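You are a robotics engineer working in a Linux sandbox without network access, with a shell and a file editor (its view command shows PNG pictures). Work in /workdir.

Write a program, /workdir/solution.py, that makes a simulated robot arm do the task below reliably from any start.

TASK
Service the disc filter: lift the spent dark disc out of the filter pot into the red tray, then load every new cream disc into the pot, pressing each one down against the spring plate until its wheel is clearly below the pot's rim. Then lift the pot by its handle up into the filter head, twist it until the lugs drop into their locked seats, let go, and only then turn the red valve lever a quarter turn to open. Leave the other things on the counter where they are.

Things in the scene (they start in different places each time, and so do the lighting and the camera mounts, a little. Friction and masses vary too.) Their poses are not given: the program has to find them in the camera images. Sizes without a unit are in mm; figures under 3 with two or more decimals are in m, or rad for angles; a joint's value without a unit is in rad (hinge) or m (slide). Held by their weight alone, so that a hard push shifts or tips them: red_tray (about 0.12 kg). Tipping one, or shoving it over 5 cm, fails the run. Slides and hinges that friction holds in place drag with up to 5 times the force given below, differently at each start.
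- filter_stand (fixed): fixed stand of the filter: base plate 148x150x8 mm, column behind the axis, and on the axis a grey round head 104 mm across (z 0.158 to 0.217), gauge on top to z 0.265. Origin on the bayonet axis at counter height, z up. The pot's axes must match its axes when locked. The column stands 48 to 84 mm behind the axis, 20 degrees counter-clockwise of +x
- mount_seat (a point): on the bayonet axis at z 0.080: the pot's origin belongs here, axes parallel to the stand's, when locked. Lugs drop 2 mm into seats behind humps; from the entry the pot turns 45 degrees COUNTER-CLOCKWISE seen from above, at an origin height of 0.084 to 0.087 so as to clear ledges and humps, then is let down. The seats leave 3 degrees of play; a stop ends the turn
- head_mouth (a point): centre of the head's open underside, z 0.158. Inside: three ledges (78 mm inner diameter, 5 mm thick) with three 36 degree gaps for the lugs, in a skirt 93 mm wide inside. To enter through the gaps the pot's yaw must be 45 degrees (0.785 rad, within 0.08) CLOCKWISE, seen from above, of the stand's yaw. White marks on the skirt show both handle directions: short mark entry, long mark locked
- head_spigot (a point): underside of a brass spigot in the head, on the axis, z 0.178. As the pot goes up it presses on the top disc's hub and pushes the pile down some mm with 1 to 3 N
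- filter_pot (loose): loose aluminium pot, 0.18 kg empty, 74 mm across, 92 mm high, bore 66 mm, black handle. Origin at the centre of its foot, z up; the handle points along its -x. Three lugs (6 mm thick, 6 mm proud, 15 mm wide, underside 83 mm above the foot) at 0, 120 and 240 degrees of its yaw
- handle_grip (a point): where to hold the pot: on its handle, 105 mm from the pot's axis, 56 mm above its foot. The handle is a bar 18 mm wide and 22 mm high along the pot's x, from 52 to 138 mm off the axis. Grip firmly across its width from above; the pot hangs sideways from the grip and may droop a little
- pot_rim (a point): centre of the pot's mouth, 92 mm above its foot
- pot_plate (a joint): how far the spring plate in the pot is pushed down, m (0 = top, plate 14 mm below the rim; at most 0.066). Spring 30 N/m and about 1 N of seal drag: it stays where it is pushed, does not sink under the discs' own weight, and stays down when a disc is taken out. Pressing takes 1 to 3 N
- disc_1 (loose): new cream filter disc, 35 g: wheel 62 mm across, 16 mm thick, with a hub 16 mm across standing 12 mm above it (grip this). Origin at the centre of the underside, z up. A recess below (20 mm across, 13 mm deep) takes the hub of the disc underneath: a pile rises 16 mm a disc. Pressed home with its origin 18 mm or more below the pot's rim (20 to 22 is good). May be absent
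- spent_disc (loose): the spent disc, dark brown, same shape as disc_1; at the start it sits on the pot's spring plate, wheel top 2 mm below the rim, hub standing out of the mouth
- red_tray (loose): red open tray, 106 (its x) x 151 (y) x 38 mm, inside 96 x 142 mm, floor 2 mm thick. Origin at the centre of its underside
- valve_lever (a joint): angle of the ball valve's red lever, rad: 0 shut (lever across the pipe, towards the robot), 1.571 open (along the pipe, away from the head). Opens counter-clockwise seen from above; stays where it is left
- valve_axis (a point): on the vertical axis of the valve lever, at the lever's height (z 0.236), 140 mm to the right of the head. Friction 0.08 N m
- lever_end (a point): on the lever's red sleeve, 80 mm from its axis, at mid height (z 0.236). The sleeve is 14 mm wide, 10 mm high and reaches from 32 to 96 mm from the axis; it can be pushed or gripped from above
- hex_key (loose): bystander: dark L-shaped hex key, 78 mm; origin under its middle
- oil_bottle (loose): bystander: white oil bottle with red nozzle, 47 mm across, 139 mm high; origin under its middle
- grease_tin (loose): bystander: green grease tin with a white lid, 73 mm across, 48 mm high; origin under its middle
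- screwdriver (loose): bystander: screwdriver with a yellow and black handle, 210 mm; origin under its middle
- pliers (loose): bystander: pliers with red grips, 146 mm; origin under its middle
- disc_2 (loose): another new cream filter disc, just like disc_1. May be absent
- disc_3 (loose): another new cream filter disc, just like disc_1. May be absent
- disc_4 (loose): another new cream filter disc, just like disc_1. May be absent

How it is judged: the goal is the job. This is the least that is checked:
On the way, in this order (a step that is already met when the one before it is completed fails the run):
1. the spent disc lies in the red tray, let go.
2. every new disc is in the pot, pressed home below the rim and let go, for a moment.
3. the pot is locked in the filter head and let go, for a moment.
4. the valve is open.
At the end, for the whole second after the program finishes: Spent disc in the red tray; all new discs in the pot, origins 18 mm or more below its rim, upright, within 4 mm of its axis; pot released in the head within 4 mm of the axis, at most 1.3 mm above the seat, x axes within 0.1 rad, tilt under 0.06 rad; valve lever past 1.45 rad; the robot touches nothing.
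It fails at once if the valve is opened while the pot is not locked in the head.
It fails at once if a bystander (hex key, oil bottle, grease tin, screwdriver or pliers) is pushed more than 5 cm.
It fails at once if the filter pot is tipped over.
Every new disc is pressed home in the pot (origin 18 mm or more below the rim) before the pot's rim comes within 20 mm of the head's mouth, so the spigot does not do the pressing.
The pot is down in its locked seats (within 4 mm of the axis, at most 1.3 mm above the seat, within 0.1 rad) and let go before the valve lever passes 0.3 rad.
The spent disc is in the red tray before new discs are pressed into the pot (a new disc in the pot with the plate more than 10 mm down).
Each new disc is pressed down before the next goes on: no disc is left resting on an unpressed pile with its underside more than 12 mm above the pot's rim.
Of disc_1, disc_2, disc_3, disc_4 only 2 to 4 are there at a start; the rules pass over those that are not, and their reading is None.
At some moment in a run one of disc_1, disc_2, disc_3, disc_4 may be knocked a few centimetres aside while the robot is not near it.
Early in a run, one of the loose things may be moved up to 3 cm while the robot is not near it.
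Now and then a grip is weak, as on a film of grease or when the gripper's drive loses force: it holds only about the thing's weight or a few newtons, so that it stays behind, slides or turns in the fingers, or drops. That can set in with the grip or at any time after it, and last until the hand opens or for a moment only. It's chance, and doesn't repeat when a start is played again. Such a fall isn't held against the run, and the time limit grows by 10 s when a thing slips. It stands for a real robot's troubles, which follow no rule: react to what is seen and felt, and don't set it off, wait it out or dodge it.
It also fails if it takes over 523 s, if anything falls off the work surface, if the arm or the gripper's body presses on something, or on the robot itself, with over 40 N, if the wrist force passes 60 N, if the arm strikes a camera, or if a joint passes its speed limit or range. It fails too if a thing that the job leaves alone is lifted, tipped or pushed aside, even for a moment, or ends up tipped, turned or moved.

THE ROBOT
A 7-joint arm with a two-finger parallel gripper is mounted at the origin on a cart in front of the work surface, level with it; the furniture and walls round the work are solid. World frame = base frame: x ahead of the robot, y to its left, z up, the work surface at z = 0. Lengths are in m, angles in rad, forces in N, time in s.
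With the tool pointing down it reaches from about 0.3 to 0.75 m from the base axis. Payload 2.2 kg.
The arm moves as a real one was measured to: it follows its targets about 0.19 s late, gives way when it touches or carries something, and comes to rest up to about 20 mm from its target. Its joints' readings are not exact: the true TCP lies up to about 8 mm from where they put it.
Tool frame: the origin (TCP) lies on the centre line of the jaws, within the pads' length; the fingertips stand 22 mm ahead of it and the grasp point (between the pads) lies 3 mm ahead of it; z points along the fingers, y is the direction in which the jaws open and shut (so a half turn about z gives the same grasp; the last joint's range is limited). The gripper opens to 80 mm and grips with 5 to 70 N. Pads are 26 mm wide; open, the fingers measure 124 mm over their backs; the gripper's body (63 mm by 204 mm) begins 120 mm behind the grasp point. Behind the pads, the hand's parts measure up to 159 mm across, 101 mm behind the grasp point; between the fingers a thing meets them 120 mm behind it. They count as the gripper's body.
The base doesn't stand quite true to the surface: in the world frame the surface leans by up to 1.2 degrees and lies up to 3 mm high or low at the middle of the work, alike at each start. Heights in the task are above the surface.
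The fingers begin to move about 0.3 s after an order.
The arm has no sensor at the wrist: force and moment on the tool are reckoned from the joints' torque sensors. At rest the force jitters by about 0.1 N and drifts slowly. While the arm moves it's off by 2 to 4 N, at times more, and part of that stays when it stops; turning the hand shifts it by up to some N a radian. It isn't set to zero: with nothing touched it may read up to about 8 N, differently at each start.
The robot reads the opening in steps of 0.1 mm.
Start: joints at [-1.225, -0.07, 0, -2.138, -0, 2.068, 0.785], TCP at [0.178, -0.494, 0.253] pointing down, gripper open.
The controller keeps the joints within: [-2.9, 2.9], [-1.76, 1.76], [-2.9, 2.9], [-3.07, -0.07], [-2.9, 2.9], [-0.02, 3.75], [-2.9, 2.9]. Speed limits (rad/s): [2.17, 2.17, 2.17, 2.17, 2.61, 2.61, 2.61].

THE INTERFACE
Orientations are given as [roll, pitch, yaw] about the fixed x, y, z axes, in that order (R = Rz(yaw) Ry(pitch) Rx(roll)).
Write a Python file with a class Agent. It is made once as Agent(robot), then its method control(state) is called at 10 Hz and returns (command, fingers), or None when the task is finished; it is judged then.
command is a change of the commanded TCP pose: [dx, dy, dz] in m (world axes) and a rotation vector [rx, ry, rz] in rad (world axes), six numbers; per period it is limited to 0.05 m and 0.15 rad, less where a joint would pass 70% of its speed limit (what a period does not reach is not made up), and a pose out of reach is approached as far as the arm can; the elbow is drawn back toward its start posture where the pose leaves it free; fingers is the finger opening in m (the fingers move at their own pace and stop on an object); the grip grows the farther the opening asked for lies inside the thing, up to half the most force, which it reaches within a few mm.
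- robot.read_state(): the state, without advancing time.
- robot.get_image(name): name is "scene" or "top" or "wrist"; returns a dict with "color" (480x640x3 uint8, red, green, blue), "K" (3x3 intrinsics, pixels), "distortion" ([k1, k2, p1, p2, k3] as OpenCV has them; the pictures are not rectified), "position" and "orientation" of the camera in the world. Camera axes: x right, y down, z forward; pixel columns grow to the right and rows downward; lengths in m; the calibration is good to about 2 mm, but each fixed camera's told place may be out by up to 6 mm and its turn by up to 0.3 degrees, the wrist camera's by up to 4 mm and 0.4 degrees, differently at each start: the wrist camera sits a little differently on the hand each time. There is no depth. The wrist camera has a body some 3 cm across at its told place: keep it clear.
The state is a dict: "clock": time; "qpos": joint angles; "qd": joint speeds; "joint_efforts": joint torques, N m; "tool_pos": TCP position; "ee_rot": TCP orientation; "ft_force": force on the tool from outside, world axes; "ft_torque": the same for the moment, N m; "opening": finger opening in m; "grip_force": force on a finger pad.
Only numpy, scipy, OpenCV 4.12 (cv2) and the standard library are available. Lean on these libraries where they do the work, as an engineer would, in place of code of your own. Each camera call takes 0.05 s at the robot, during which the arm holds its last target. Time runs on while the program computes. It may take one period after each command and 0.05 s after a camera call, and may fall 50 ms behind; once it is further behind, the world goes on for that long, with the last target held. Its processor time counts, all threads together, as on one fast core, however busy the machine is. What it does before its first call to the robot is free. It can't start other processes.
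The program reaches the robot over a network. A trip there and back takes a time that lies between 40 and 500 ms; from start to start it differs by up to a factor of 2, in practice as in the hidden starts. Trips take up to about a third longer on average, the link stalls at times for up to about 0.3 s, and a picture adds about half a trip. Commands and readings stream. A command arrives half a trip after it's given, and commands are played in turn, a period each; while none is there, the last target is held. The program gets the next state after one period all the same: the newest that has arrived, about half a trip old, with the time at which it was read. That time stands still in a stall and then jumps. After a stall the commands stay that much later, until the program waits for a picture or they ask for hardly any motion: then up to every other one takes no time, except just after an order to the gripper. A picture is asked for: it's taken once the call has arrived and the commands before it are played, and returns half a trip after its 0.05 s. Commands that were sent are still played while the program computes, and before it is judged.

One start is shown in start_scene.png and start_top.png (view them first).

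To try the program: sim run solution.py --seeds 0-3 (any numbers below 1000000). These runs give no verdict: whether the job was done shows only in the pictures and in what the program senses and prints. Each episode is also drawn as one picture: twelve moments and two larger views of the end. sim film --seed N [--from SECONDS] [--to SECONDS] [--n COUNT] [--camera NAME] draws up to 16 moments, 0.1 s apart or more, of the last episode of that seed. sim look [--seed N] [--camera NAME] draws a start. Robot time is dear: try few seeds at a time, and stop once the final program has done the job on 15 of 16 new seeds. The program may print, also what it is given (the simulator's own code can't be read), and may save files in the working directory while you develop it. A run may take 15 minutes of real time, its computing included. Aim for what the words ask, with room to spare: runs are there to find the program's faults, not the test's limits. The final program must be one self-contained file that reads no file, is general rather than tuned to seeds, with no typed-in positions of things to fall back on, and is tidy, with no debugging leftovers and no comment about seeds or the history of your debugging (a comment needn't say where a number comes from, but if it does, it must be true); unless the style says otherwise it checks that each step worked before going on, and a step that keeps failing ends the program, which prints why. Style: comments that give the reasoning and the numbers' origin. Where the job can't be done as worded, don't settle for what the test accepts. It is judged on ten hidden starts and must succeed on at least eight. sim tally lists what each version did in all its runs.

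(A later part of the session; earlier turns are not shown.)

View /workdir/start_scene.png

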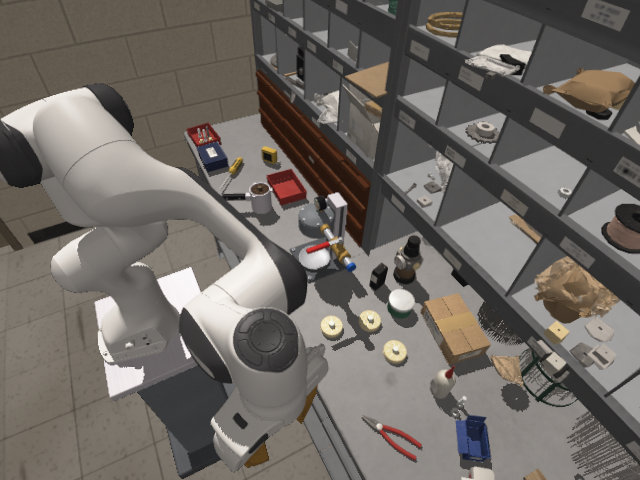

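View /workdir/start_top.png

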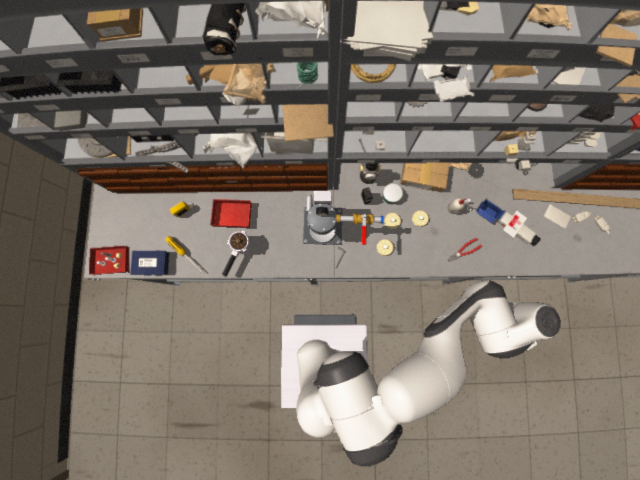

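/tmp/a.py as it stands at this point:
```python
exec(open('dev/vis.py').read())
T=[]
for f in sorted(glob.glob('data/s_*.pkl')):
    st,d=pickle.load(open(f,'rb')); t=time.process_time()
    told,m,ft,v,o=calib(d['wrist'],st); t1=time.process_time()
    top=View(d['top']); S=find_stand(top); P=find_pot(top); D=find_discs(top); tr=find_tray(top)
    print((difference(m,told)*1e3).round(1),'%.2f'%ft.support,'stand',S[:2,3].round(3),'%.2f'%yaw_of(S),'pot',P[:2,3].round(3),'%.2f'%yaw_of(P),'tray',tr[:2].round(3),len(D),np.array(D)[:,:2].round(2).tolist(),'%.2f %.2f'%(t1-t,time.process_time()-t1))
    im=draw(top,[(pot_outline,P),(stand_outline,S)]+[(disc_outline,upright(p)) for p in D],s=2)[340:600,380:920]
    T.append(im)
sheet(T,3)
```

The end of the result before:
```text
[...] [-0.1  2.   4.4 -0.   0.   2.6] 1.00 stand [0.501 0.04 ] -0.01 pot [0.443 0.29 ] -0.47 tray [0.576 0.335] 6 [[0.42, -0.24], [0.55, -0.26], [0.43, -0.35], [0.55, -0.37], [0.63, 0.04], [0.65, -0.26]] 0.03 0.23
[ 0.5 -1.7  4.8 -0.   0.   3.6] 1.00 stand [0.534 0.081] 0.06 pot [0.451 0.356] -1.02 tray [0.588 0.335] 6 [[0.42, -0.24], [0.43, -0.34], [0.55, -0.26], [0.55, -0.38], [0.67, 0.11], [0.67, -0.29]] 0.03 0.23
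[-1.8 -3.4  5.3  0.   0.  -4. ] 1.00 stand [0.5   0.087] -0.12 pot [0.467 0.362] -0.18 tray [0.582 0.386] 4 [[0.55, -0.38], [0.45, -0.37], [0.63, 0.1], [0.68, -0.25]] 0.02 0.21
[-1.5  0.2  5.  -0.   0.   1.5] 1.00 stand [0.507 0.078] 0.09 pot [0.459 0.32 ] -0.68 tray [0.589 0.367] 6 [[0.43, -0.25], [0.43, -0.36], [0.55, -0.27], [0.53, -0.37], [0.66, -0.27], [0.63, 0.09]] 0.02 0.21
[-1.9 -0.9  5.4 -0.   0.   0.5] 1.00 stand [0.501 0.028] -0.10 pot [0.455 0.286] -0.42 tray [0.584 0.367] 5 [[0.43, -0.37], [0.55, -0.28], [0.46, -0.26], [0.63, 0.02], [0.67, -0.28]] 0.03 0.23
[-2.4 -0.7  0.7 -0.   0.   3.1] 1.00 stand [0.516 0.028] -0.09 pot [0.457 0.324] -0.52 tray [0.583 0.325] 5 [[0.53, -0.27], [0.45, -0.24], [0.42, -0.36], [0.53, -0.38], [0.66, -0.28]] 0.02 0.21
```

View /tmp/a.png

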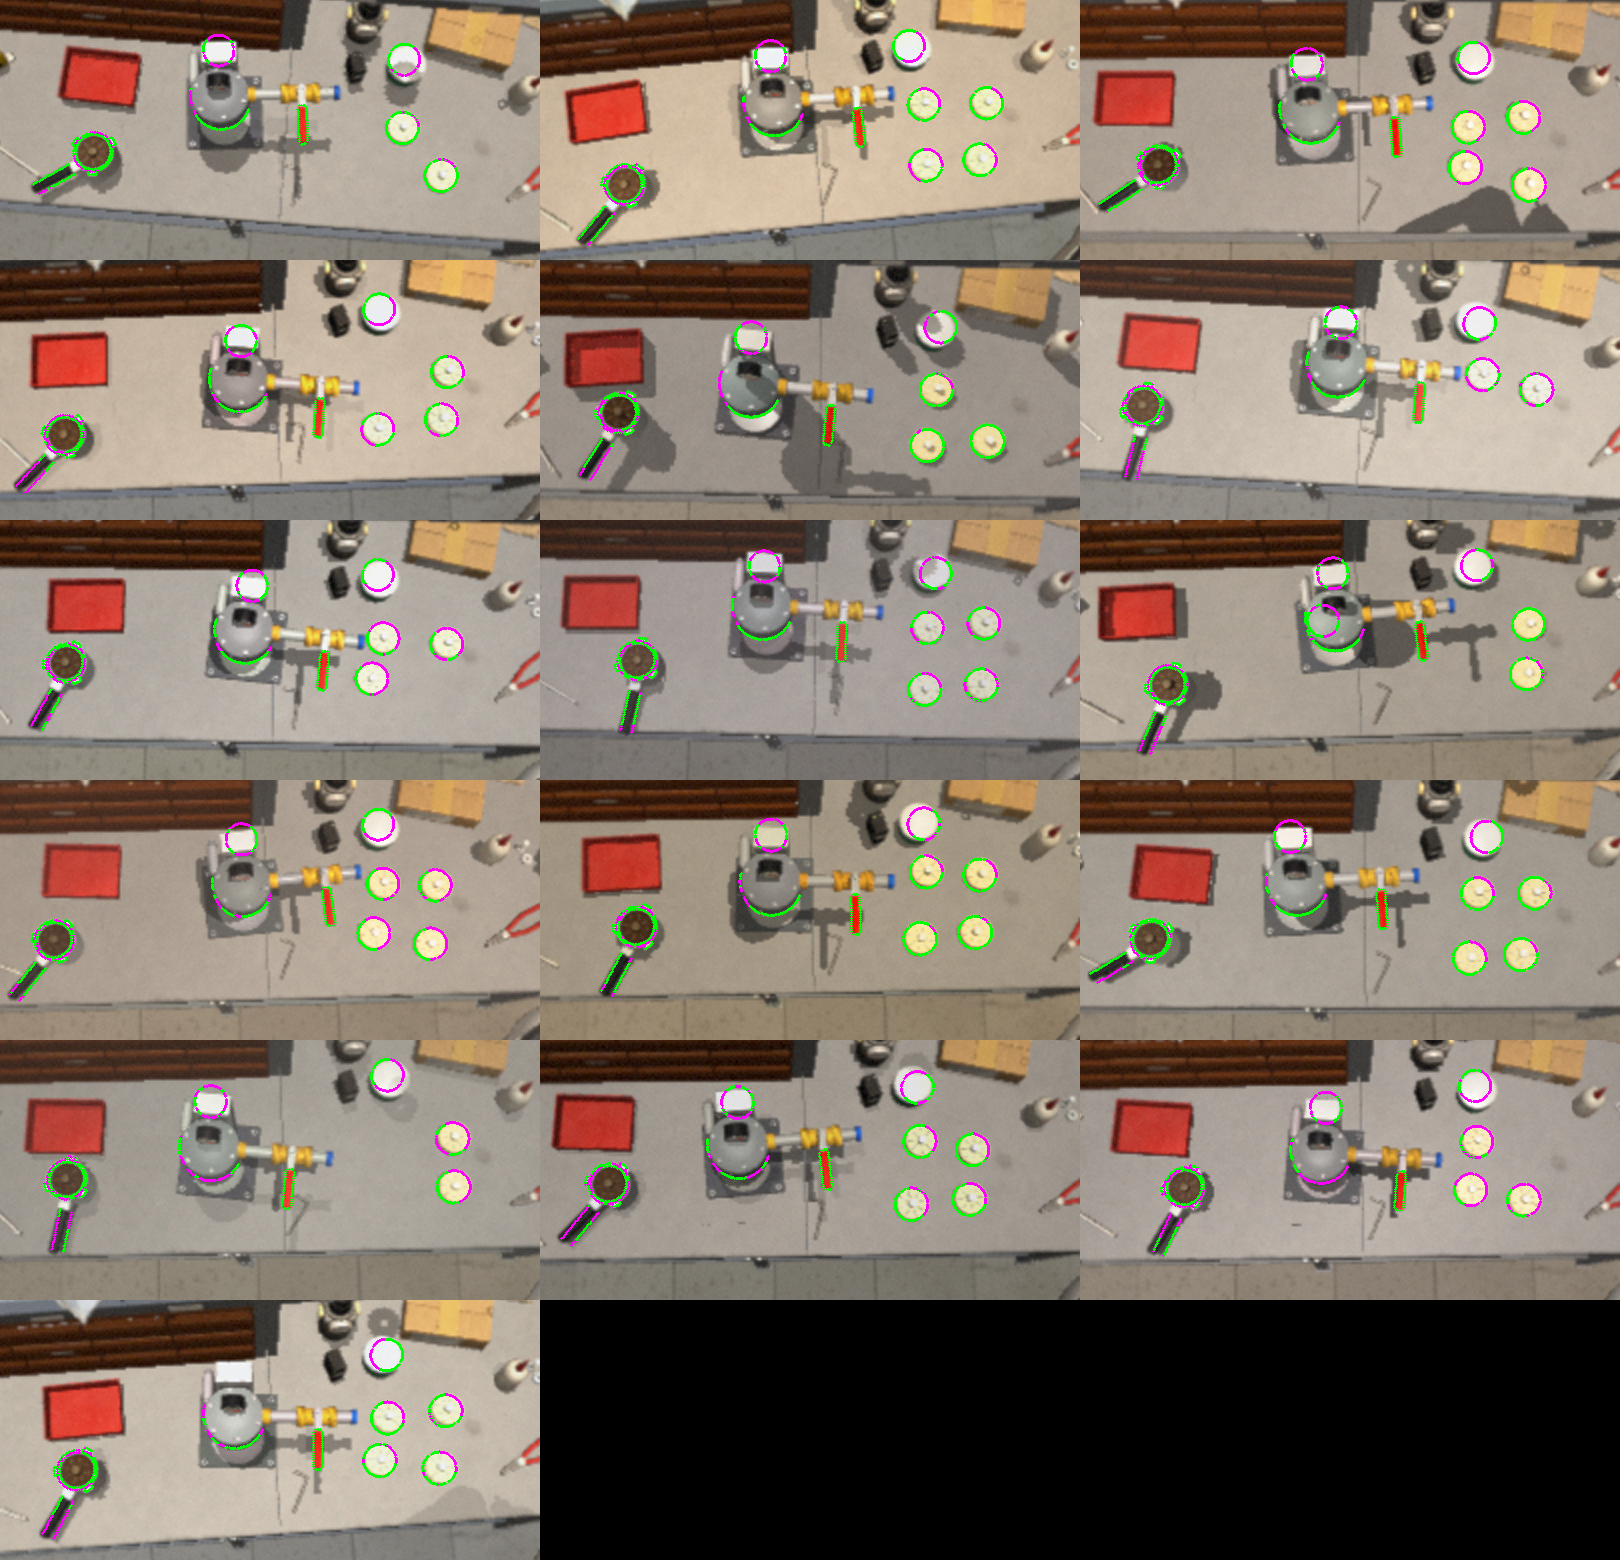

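```bash
cd /workdir; cat > /tmp/a.py <<'E'
exec(open('dev/vis.py').read())
for f in sorted(glob.glob('data/s_*.pkl')):
    st,d=pickle.load(open(f,'rb')); top=View(d['top'])
    plane = CounterMap(top, WHEEL_H)
    yellow = (plane.green - plane.blue) / plane.green
    pale = np.float32((yellow < 0.42) & (plane.red < 1.15 * plane.green))
    cream = np.clip(np.maximum(yellow / 0.12, (plane.green - 1.06) / 0.12), 0, 1) * pale
    inside = np.minimum(plane.ring(cream, 0.025), plane.ring(cream, 0.016))
    score = (inside * (1 - plane.ring(cream, 0.037))).mean(axis=0)
    y=np.median(np.maximum(plane.ring(yellow,.030),plane.ring(yellow,.026))-plane.ring(yellow,.040),axis=0)
    o=[]
    for p in plane.peaks(score,.3):
        i,j=((p-plane.points[0,0])[:2]/.002).round().astype(int); o.append('(%.2f %.2f: %.2f %.3f)'%(p[0],p[1],score[i,j],y[i,j]))
    print(*o)
T=[]
for f in ('c0','c1'):
    log,ims=pickle.load(open('data/%s.pkl'%f,'rb'))
    told,m,ft,v,o=calib(ims[0][1],ims[0][2]); top=View(ims[1][1]); S=find_stand(top); P=find_pot(top); D=find_discs(top)
    print(f,difference(m,told)*1e3,S[:3,3],yaw_of(S),P[:3,3],yaw_of(P))
    V=[wview(i[1],told,m) for i in ims[2:]]
    for v in V[:2]:
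        for p in D:
            if p[0]>.6 or not v.sees(v.project([p]))[0]: continue
            t=time.process_time(); X,s=slide_search(v,disc_outline,upright(p),.03); ft=fit([v],disc_outline,X,spread(.01,.01))
            print('disc',ft.pose[:3,3]*1e3,'%.2f %.2f'%(s,ft.support),ft.count,'%.2f'%(time.process_time()-t)); T.append(draw(v,[(disc_outline,ft.pose)],380))
    for v in V[4:8]:
        t=time.process_time(); X,s=slide_search(v,rim_outline,P,.04); X=handle_yaw(v,X); ft=fit([v],pot_outline,X,spread(.01,.01,0,.1))
        print('pot',ft.pose[:3,3]*1e3,'%.3f %.2f %.2f'%(yaw_of(ft.pose),s,ft.support),ft.count,'%.2f'%(time.process_time()-t)); T.append(draw(v,[(rim_outline,ft.pose)],380))
    ft=fit(V[4:8],pot_outline,ft.pose,spread(.01,.01,0,.1)); print('all',ft.pose[:3,3]*1e3,ft.support)
    for v in V[2:4]:
        X,s=slide_search(v,stand_outline,S,.02); ft=fit([v],stand_outline,X,spread(.01,.01,0,.05),reaches=(8,5,3,2,1.5)); print('stand',ft.pose[:3,3]*1e3,'%.3f %.2f %.2f'%(yaw_of(ft.pose),s,ft.support))
    ft=fit(V[2:4],stand_outline,ft.pose,spread(.01,.01,0,.05)); print('all',ft.pose[:3,3]*1e3,yaw_of(ft.pose),ft.support)
    sheet([draw(v,[(stand_outline,ft.pose)],s=3)[:1100,200:1900] for v in V[2:4]],1,'/tmp/b_%s.png'%f)
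sheet(T,5)
E
OMP_NUM_THREADS=1 python3 /tmp/a.py
```

View /tmp/a.png

View /tmp/b_c1.png

```text
(0.54 -0.27: 0.91 0.116) (0.45 -0.35: 0.90 0.128) (0.68 -0.27: 0.51 -0.009) (0.67 0.11: 0.55 -0.040) (0.63 -0.52: 0.32 0.049)
(0.42 -0.26: 0.94 0.102) (0.42 -0.36: 0.92 0.112) (0.54 -0.27: 0.90 0.125) (0.53 -0.39: 0.86 0.141) (0.67 0.03: 0.62 -0.073) (0.67 -0.25: 0.51 -0.011)
(0.53 -0.25: 0.85 0.216) (0.42 -0.36: 0.84 0.200) (0.55 -0.36: 0.82 0.212) (0.45 -0.24: 0.80 0.200) (0.66 0.07: 0.58 -0.013) (0.67 -0.27: 0.49 0.001) (0.63 -0.50: 0.32 0.032)
(0.44 -0.37: 0.92 0.086) (0.42 -0.24: 0.90 0.071) (0.53 -0.39: 0.87 0.109) (0.67 -0.26: 0.52 -0.010) (0.61 0.03: 0.55 -0.023)
(0.42 -0.25: 0.87 0.241) (0.53 -0.27: 0.85 0.245) (0.43 -0.37: 0.82 0.241) (0.63 0.10: 0.54 0.013) (0.65 -0.28: 0.53 0.008) (0.47 0.07: 0.48 0.015) (0.62 -0.52: 0.33 0.035)
(0.55 -0.27: 0.90 0.042) (0.53 -0.38: 0.90 0.066) (0.64 0.01: 0.57 -0.053) (0.66 -0.27: 0.51 -0.024) (0.69 -0.40: 0.36 0.019)
(0.54 -0.26: 0.93 0.117) (0.53 -0.39: 0.89 0.133) (0.45 -0.23: 0.85 0.101) (0.64 0.01: 0.54 -0.015) (0.67 -0.25: 0.55 -0.006)
(0.42 -0.26: 0.94 0.077) (0.55 -0.27: 0.94 0.073) (0.43 -0.37: 0.92 0.099) (0.56 -0.38: 0.85 0.102) (0.66 -0.29: 0.55 -0.014) (0.67 0.06: 0.51 -0.017)
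(0.44 -0.37: 0.81 0.221) (0.54 -0.38: 0.82 0.223) (0.67 -0.29: 0.51 0.001) (0.66 0.01: 0.48 -0.008) (0.56 0.03: 0.47 0.004) (0.37 0.55: 0.41 0.005) (0.50 -0.00: 0.41 0.010) (0.63 -0.52: 0.37 0.052)
(0.55 -0.28: 0.85 0.194) (0.43 -0.36: 0.81 0.191) (0.54 -0.38: 0.79 0.202) (0.45 -0.25: 0.79 0.192) (0.67 -0.27: 0.51 -0.000) (0.65 0.01: 0.52 -0.008) (0.62 -0.51: 0.34 0.056)
(0.42 -0.24: 0.90 0.227) (0.55 -0.26: 0.88 0.232) (0.43 -0.35: 0.87 0.220) (0.55 -0.37: 0.86 0.225) (0.63 0.04: 0.63 0.016) (0.65 -0.26: 0.51 -0.006) (0.61 -0.50: 0.33 0.060)
(0.42 -0.24: 0.91 0.218) (0.43 -0.34: 0.87 0.227) (0.55 -0.26: 0.86 0.224) (0.55 -0.38: 0.81 0.227) (0.67 0.11: 0.56 -0.004) (0.67 -0.29: 0.49 -0.003) (0.63 -0.51: 0.37 0.024)
(0.55 -0.38: 0.87 0.201) (0.45 -0.37: 0.86 0.185) (0.63 0.10: 0.56 -0.004) (0.68 -0.25: 0.49 0.001)
(0.43 -0.25: 0.90 0.166) (0.43 -0.36: 0.88 0.192) (0.55 -0.27: 0.88 0.195) (0.53 -0.37: 0.88 0.205) (0.66 -0.27: 0.54 -0.007) (0.63 0.09: 0.55 -0.010)
(0.43 -0.37: 0.87 0.196) (0.55 -0.28: 0.86 0.198) (0.46 -0.26: 0.80 0.177) (0.63 0.02: 0.52 -0.000) (0.67 -0.28: 0.52 0.003) (0.36 -0.10: 0.36 0.001) (0.40 -0.01: 0.35 0.004)
(0.53 -0.27: 0.94 0.111) (0.45 -0.24: 0.93 0.089) (0.42 -0.36: 0.91 0.107) (0.53 -0.38: 0.91 0.118) (0.66 -0.28: 0.56 -0.021) (0.65 0.03: 0.50 -0.032) (0.68 -0.40: 0.31 0.022)
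c0 [-2.3692 -0.7381  0.7304 -0.      0.      2.9535] [0.5163 0.0284 0.    ] -0.09089358884339743 [0.457 0.324 0.   ] -0.5235987755982991
disc [ 450.433  -249.8693    2.2188] 0.72 1.00 90 0.02
disc [ 427.5334 -365.048     4.1086] 0.69 0.96 69 0.02
disc [ 541.0576 -392.0126    2.42  ] 0.63 1.00 90 0.02
disc [ 450.937  -249.2723    2.4851] 0.76 1.00 58 0.02
disc [ 541.6586 -391.4861    2.7759] 0.47 1.00 90 0.02
pot [463.701  318.1805   0.0001] -0.576 0.75 0.85 219 0.06
pot [463.8039 317.9062   0.    ] -0.602 0.67 0.47 202 0.06
pot [463.4806 317.5491   0.    ] -0.602 0.67 0.41 199 0.06
pot [463.3112 317.8578   0.    ] -0.602 0.67 0.36 191 0.06
all [463.3112 317.8578   0.    ] 0.4438964241676942
stand [519.6397  22.4243   0.    ] -0.091 0.59 0.81
stand [526.9675  18.5389   0.0008] -0.091 0.57 0.44
all [526.9675  18.5389   0.0008] -0.09087909775456068 0.3013698630136986
c1 [-1.5332 -1.8994  6.7086 -0.      0.      1.5952] [0.5366 0.0533 0.    ] -0.025889558650925366 [0.453 0.29  0.   ] -0.1308996938995748
disc [ 417.7013 -264.2793    3.2152] 0.75 1.00 90 0.02
disc [ 428.8047 -376.6825    4.1412] 0.68 0.95 77 0.02
disc [ 552.9182 -386.6227    2.5518] 0.76 0.98 90 0.02
disc [ 417.8154 -263.4223    2.7007] 0.77 1.00 47 0.02
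disc [ 429.454  -376.1184    4.2822] 0.71 0.90 60 0.02
disc [ 553.6095 -385.9432    2.637 ] 0.73 1.00 90 0.02
pot [455.0337 284.0867   0.    ] -0.209 0.66 0.63 219 0.06
pot [454.7551 283.1904   0.    ] -0.131 0.68 0.47 173 0.05
pot [454.7069 283.2868   0.    ] -0.131 0.69 0.48 166 0.05
pot [454.5477 283.71     0.    ] -0.131 0.68 0.40 156 0.05
all [454.5477 283.71     0.    ] 0.4554317548746518
stand [537.4131  48.7826  -1.5316] -0.023 0.68 0.75
stand [538.0399  48.5747  -0.    ] -0.026 0.63 0.56
all [538.0399  48.5747  -0.    ] -0.025891084947028974 0.5541666666666667
```

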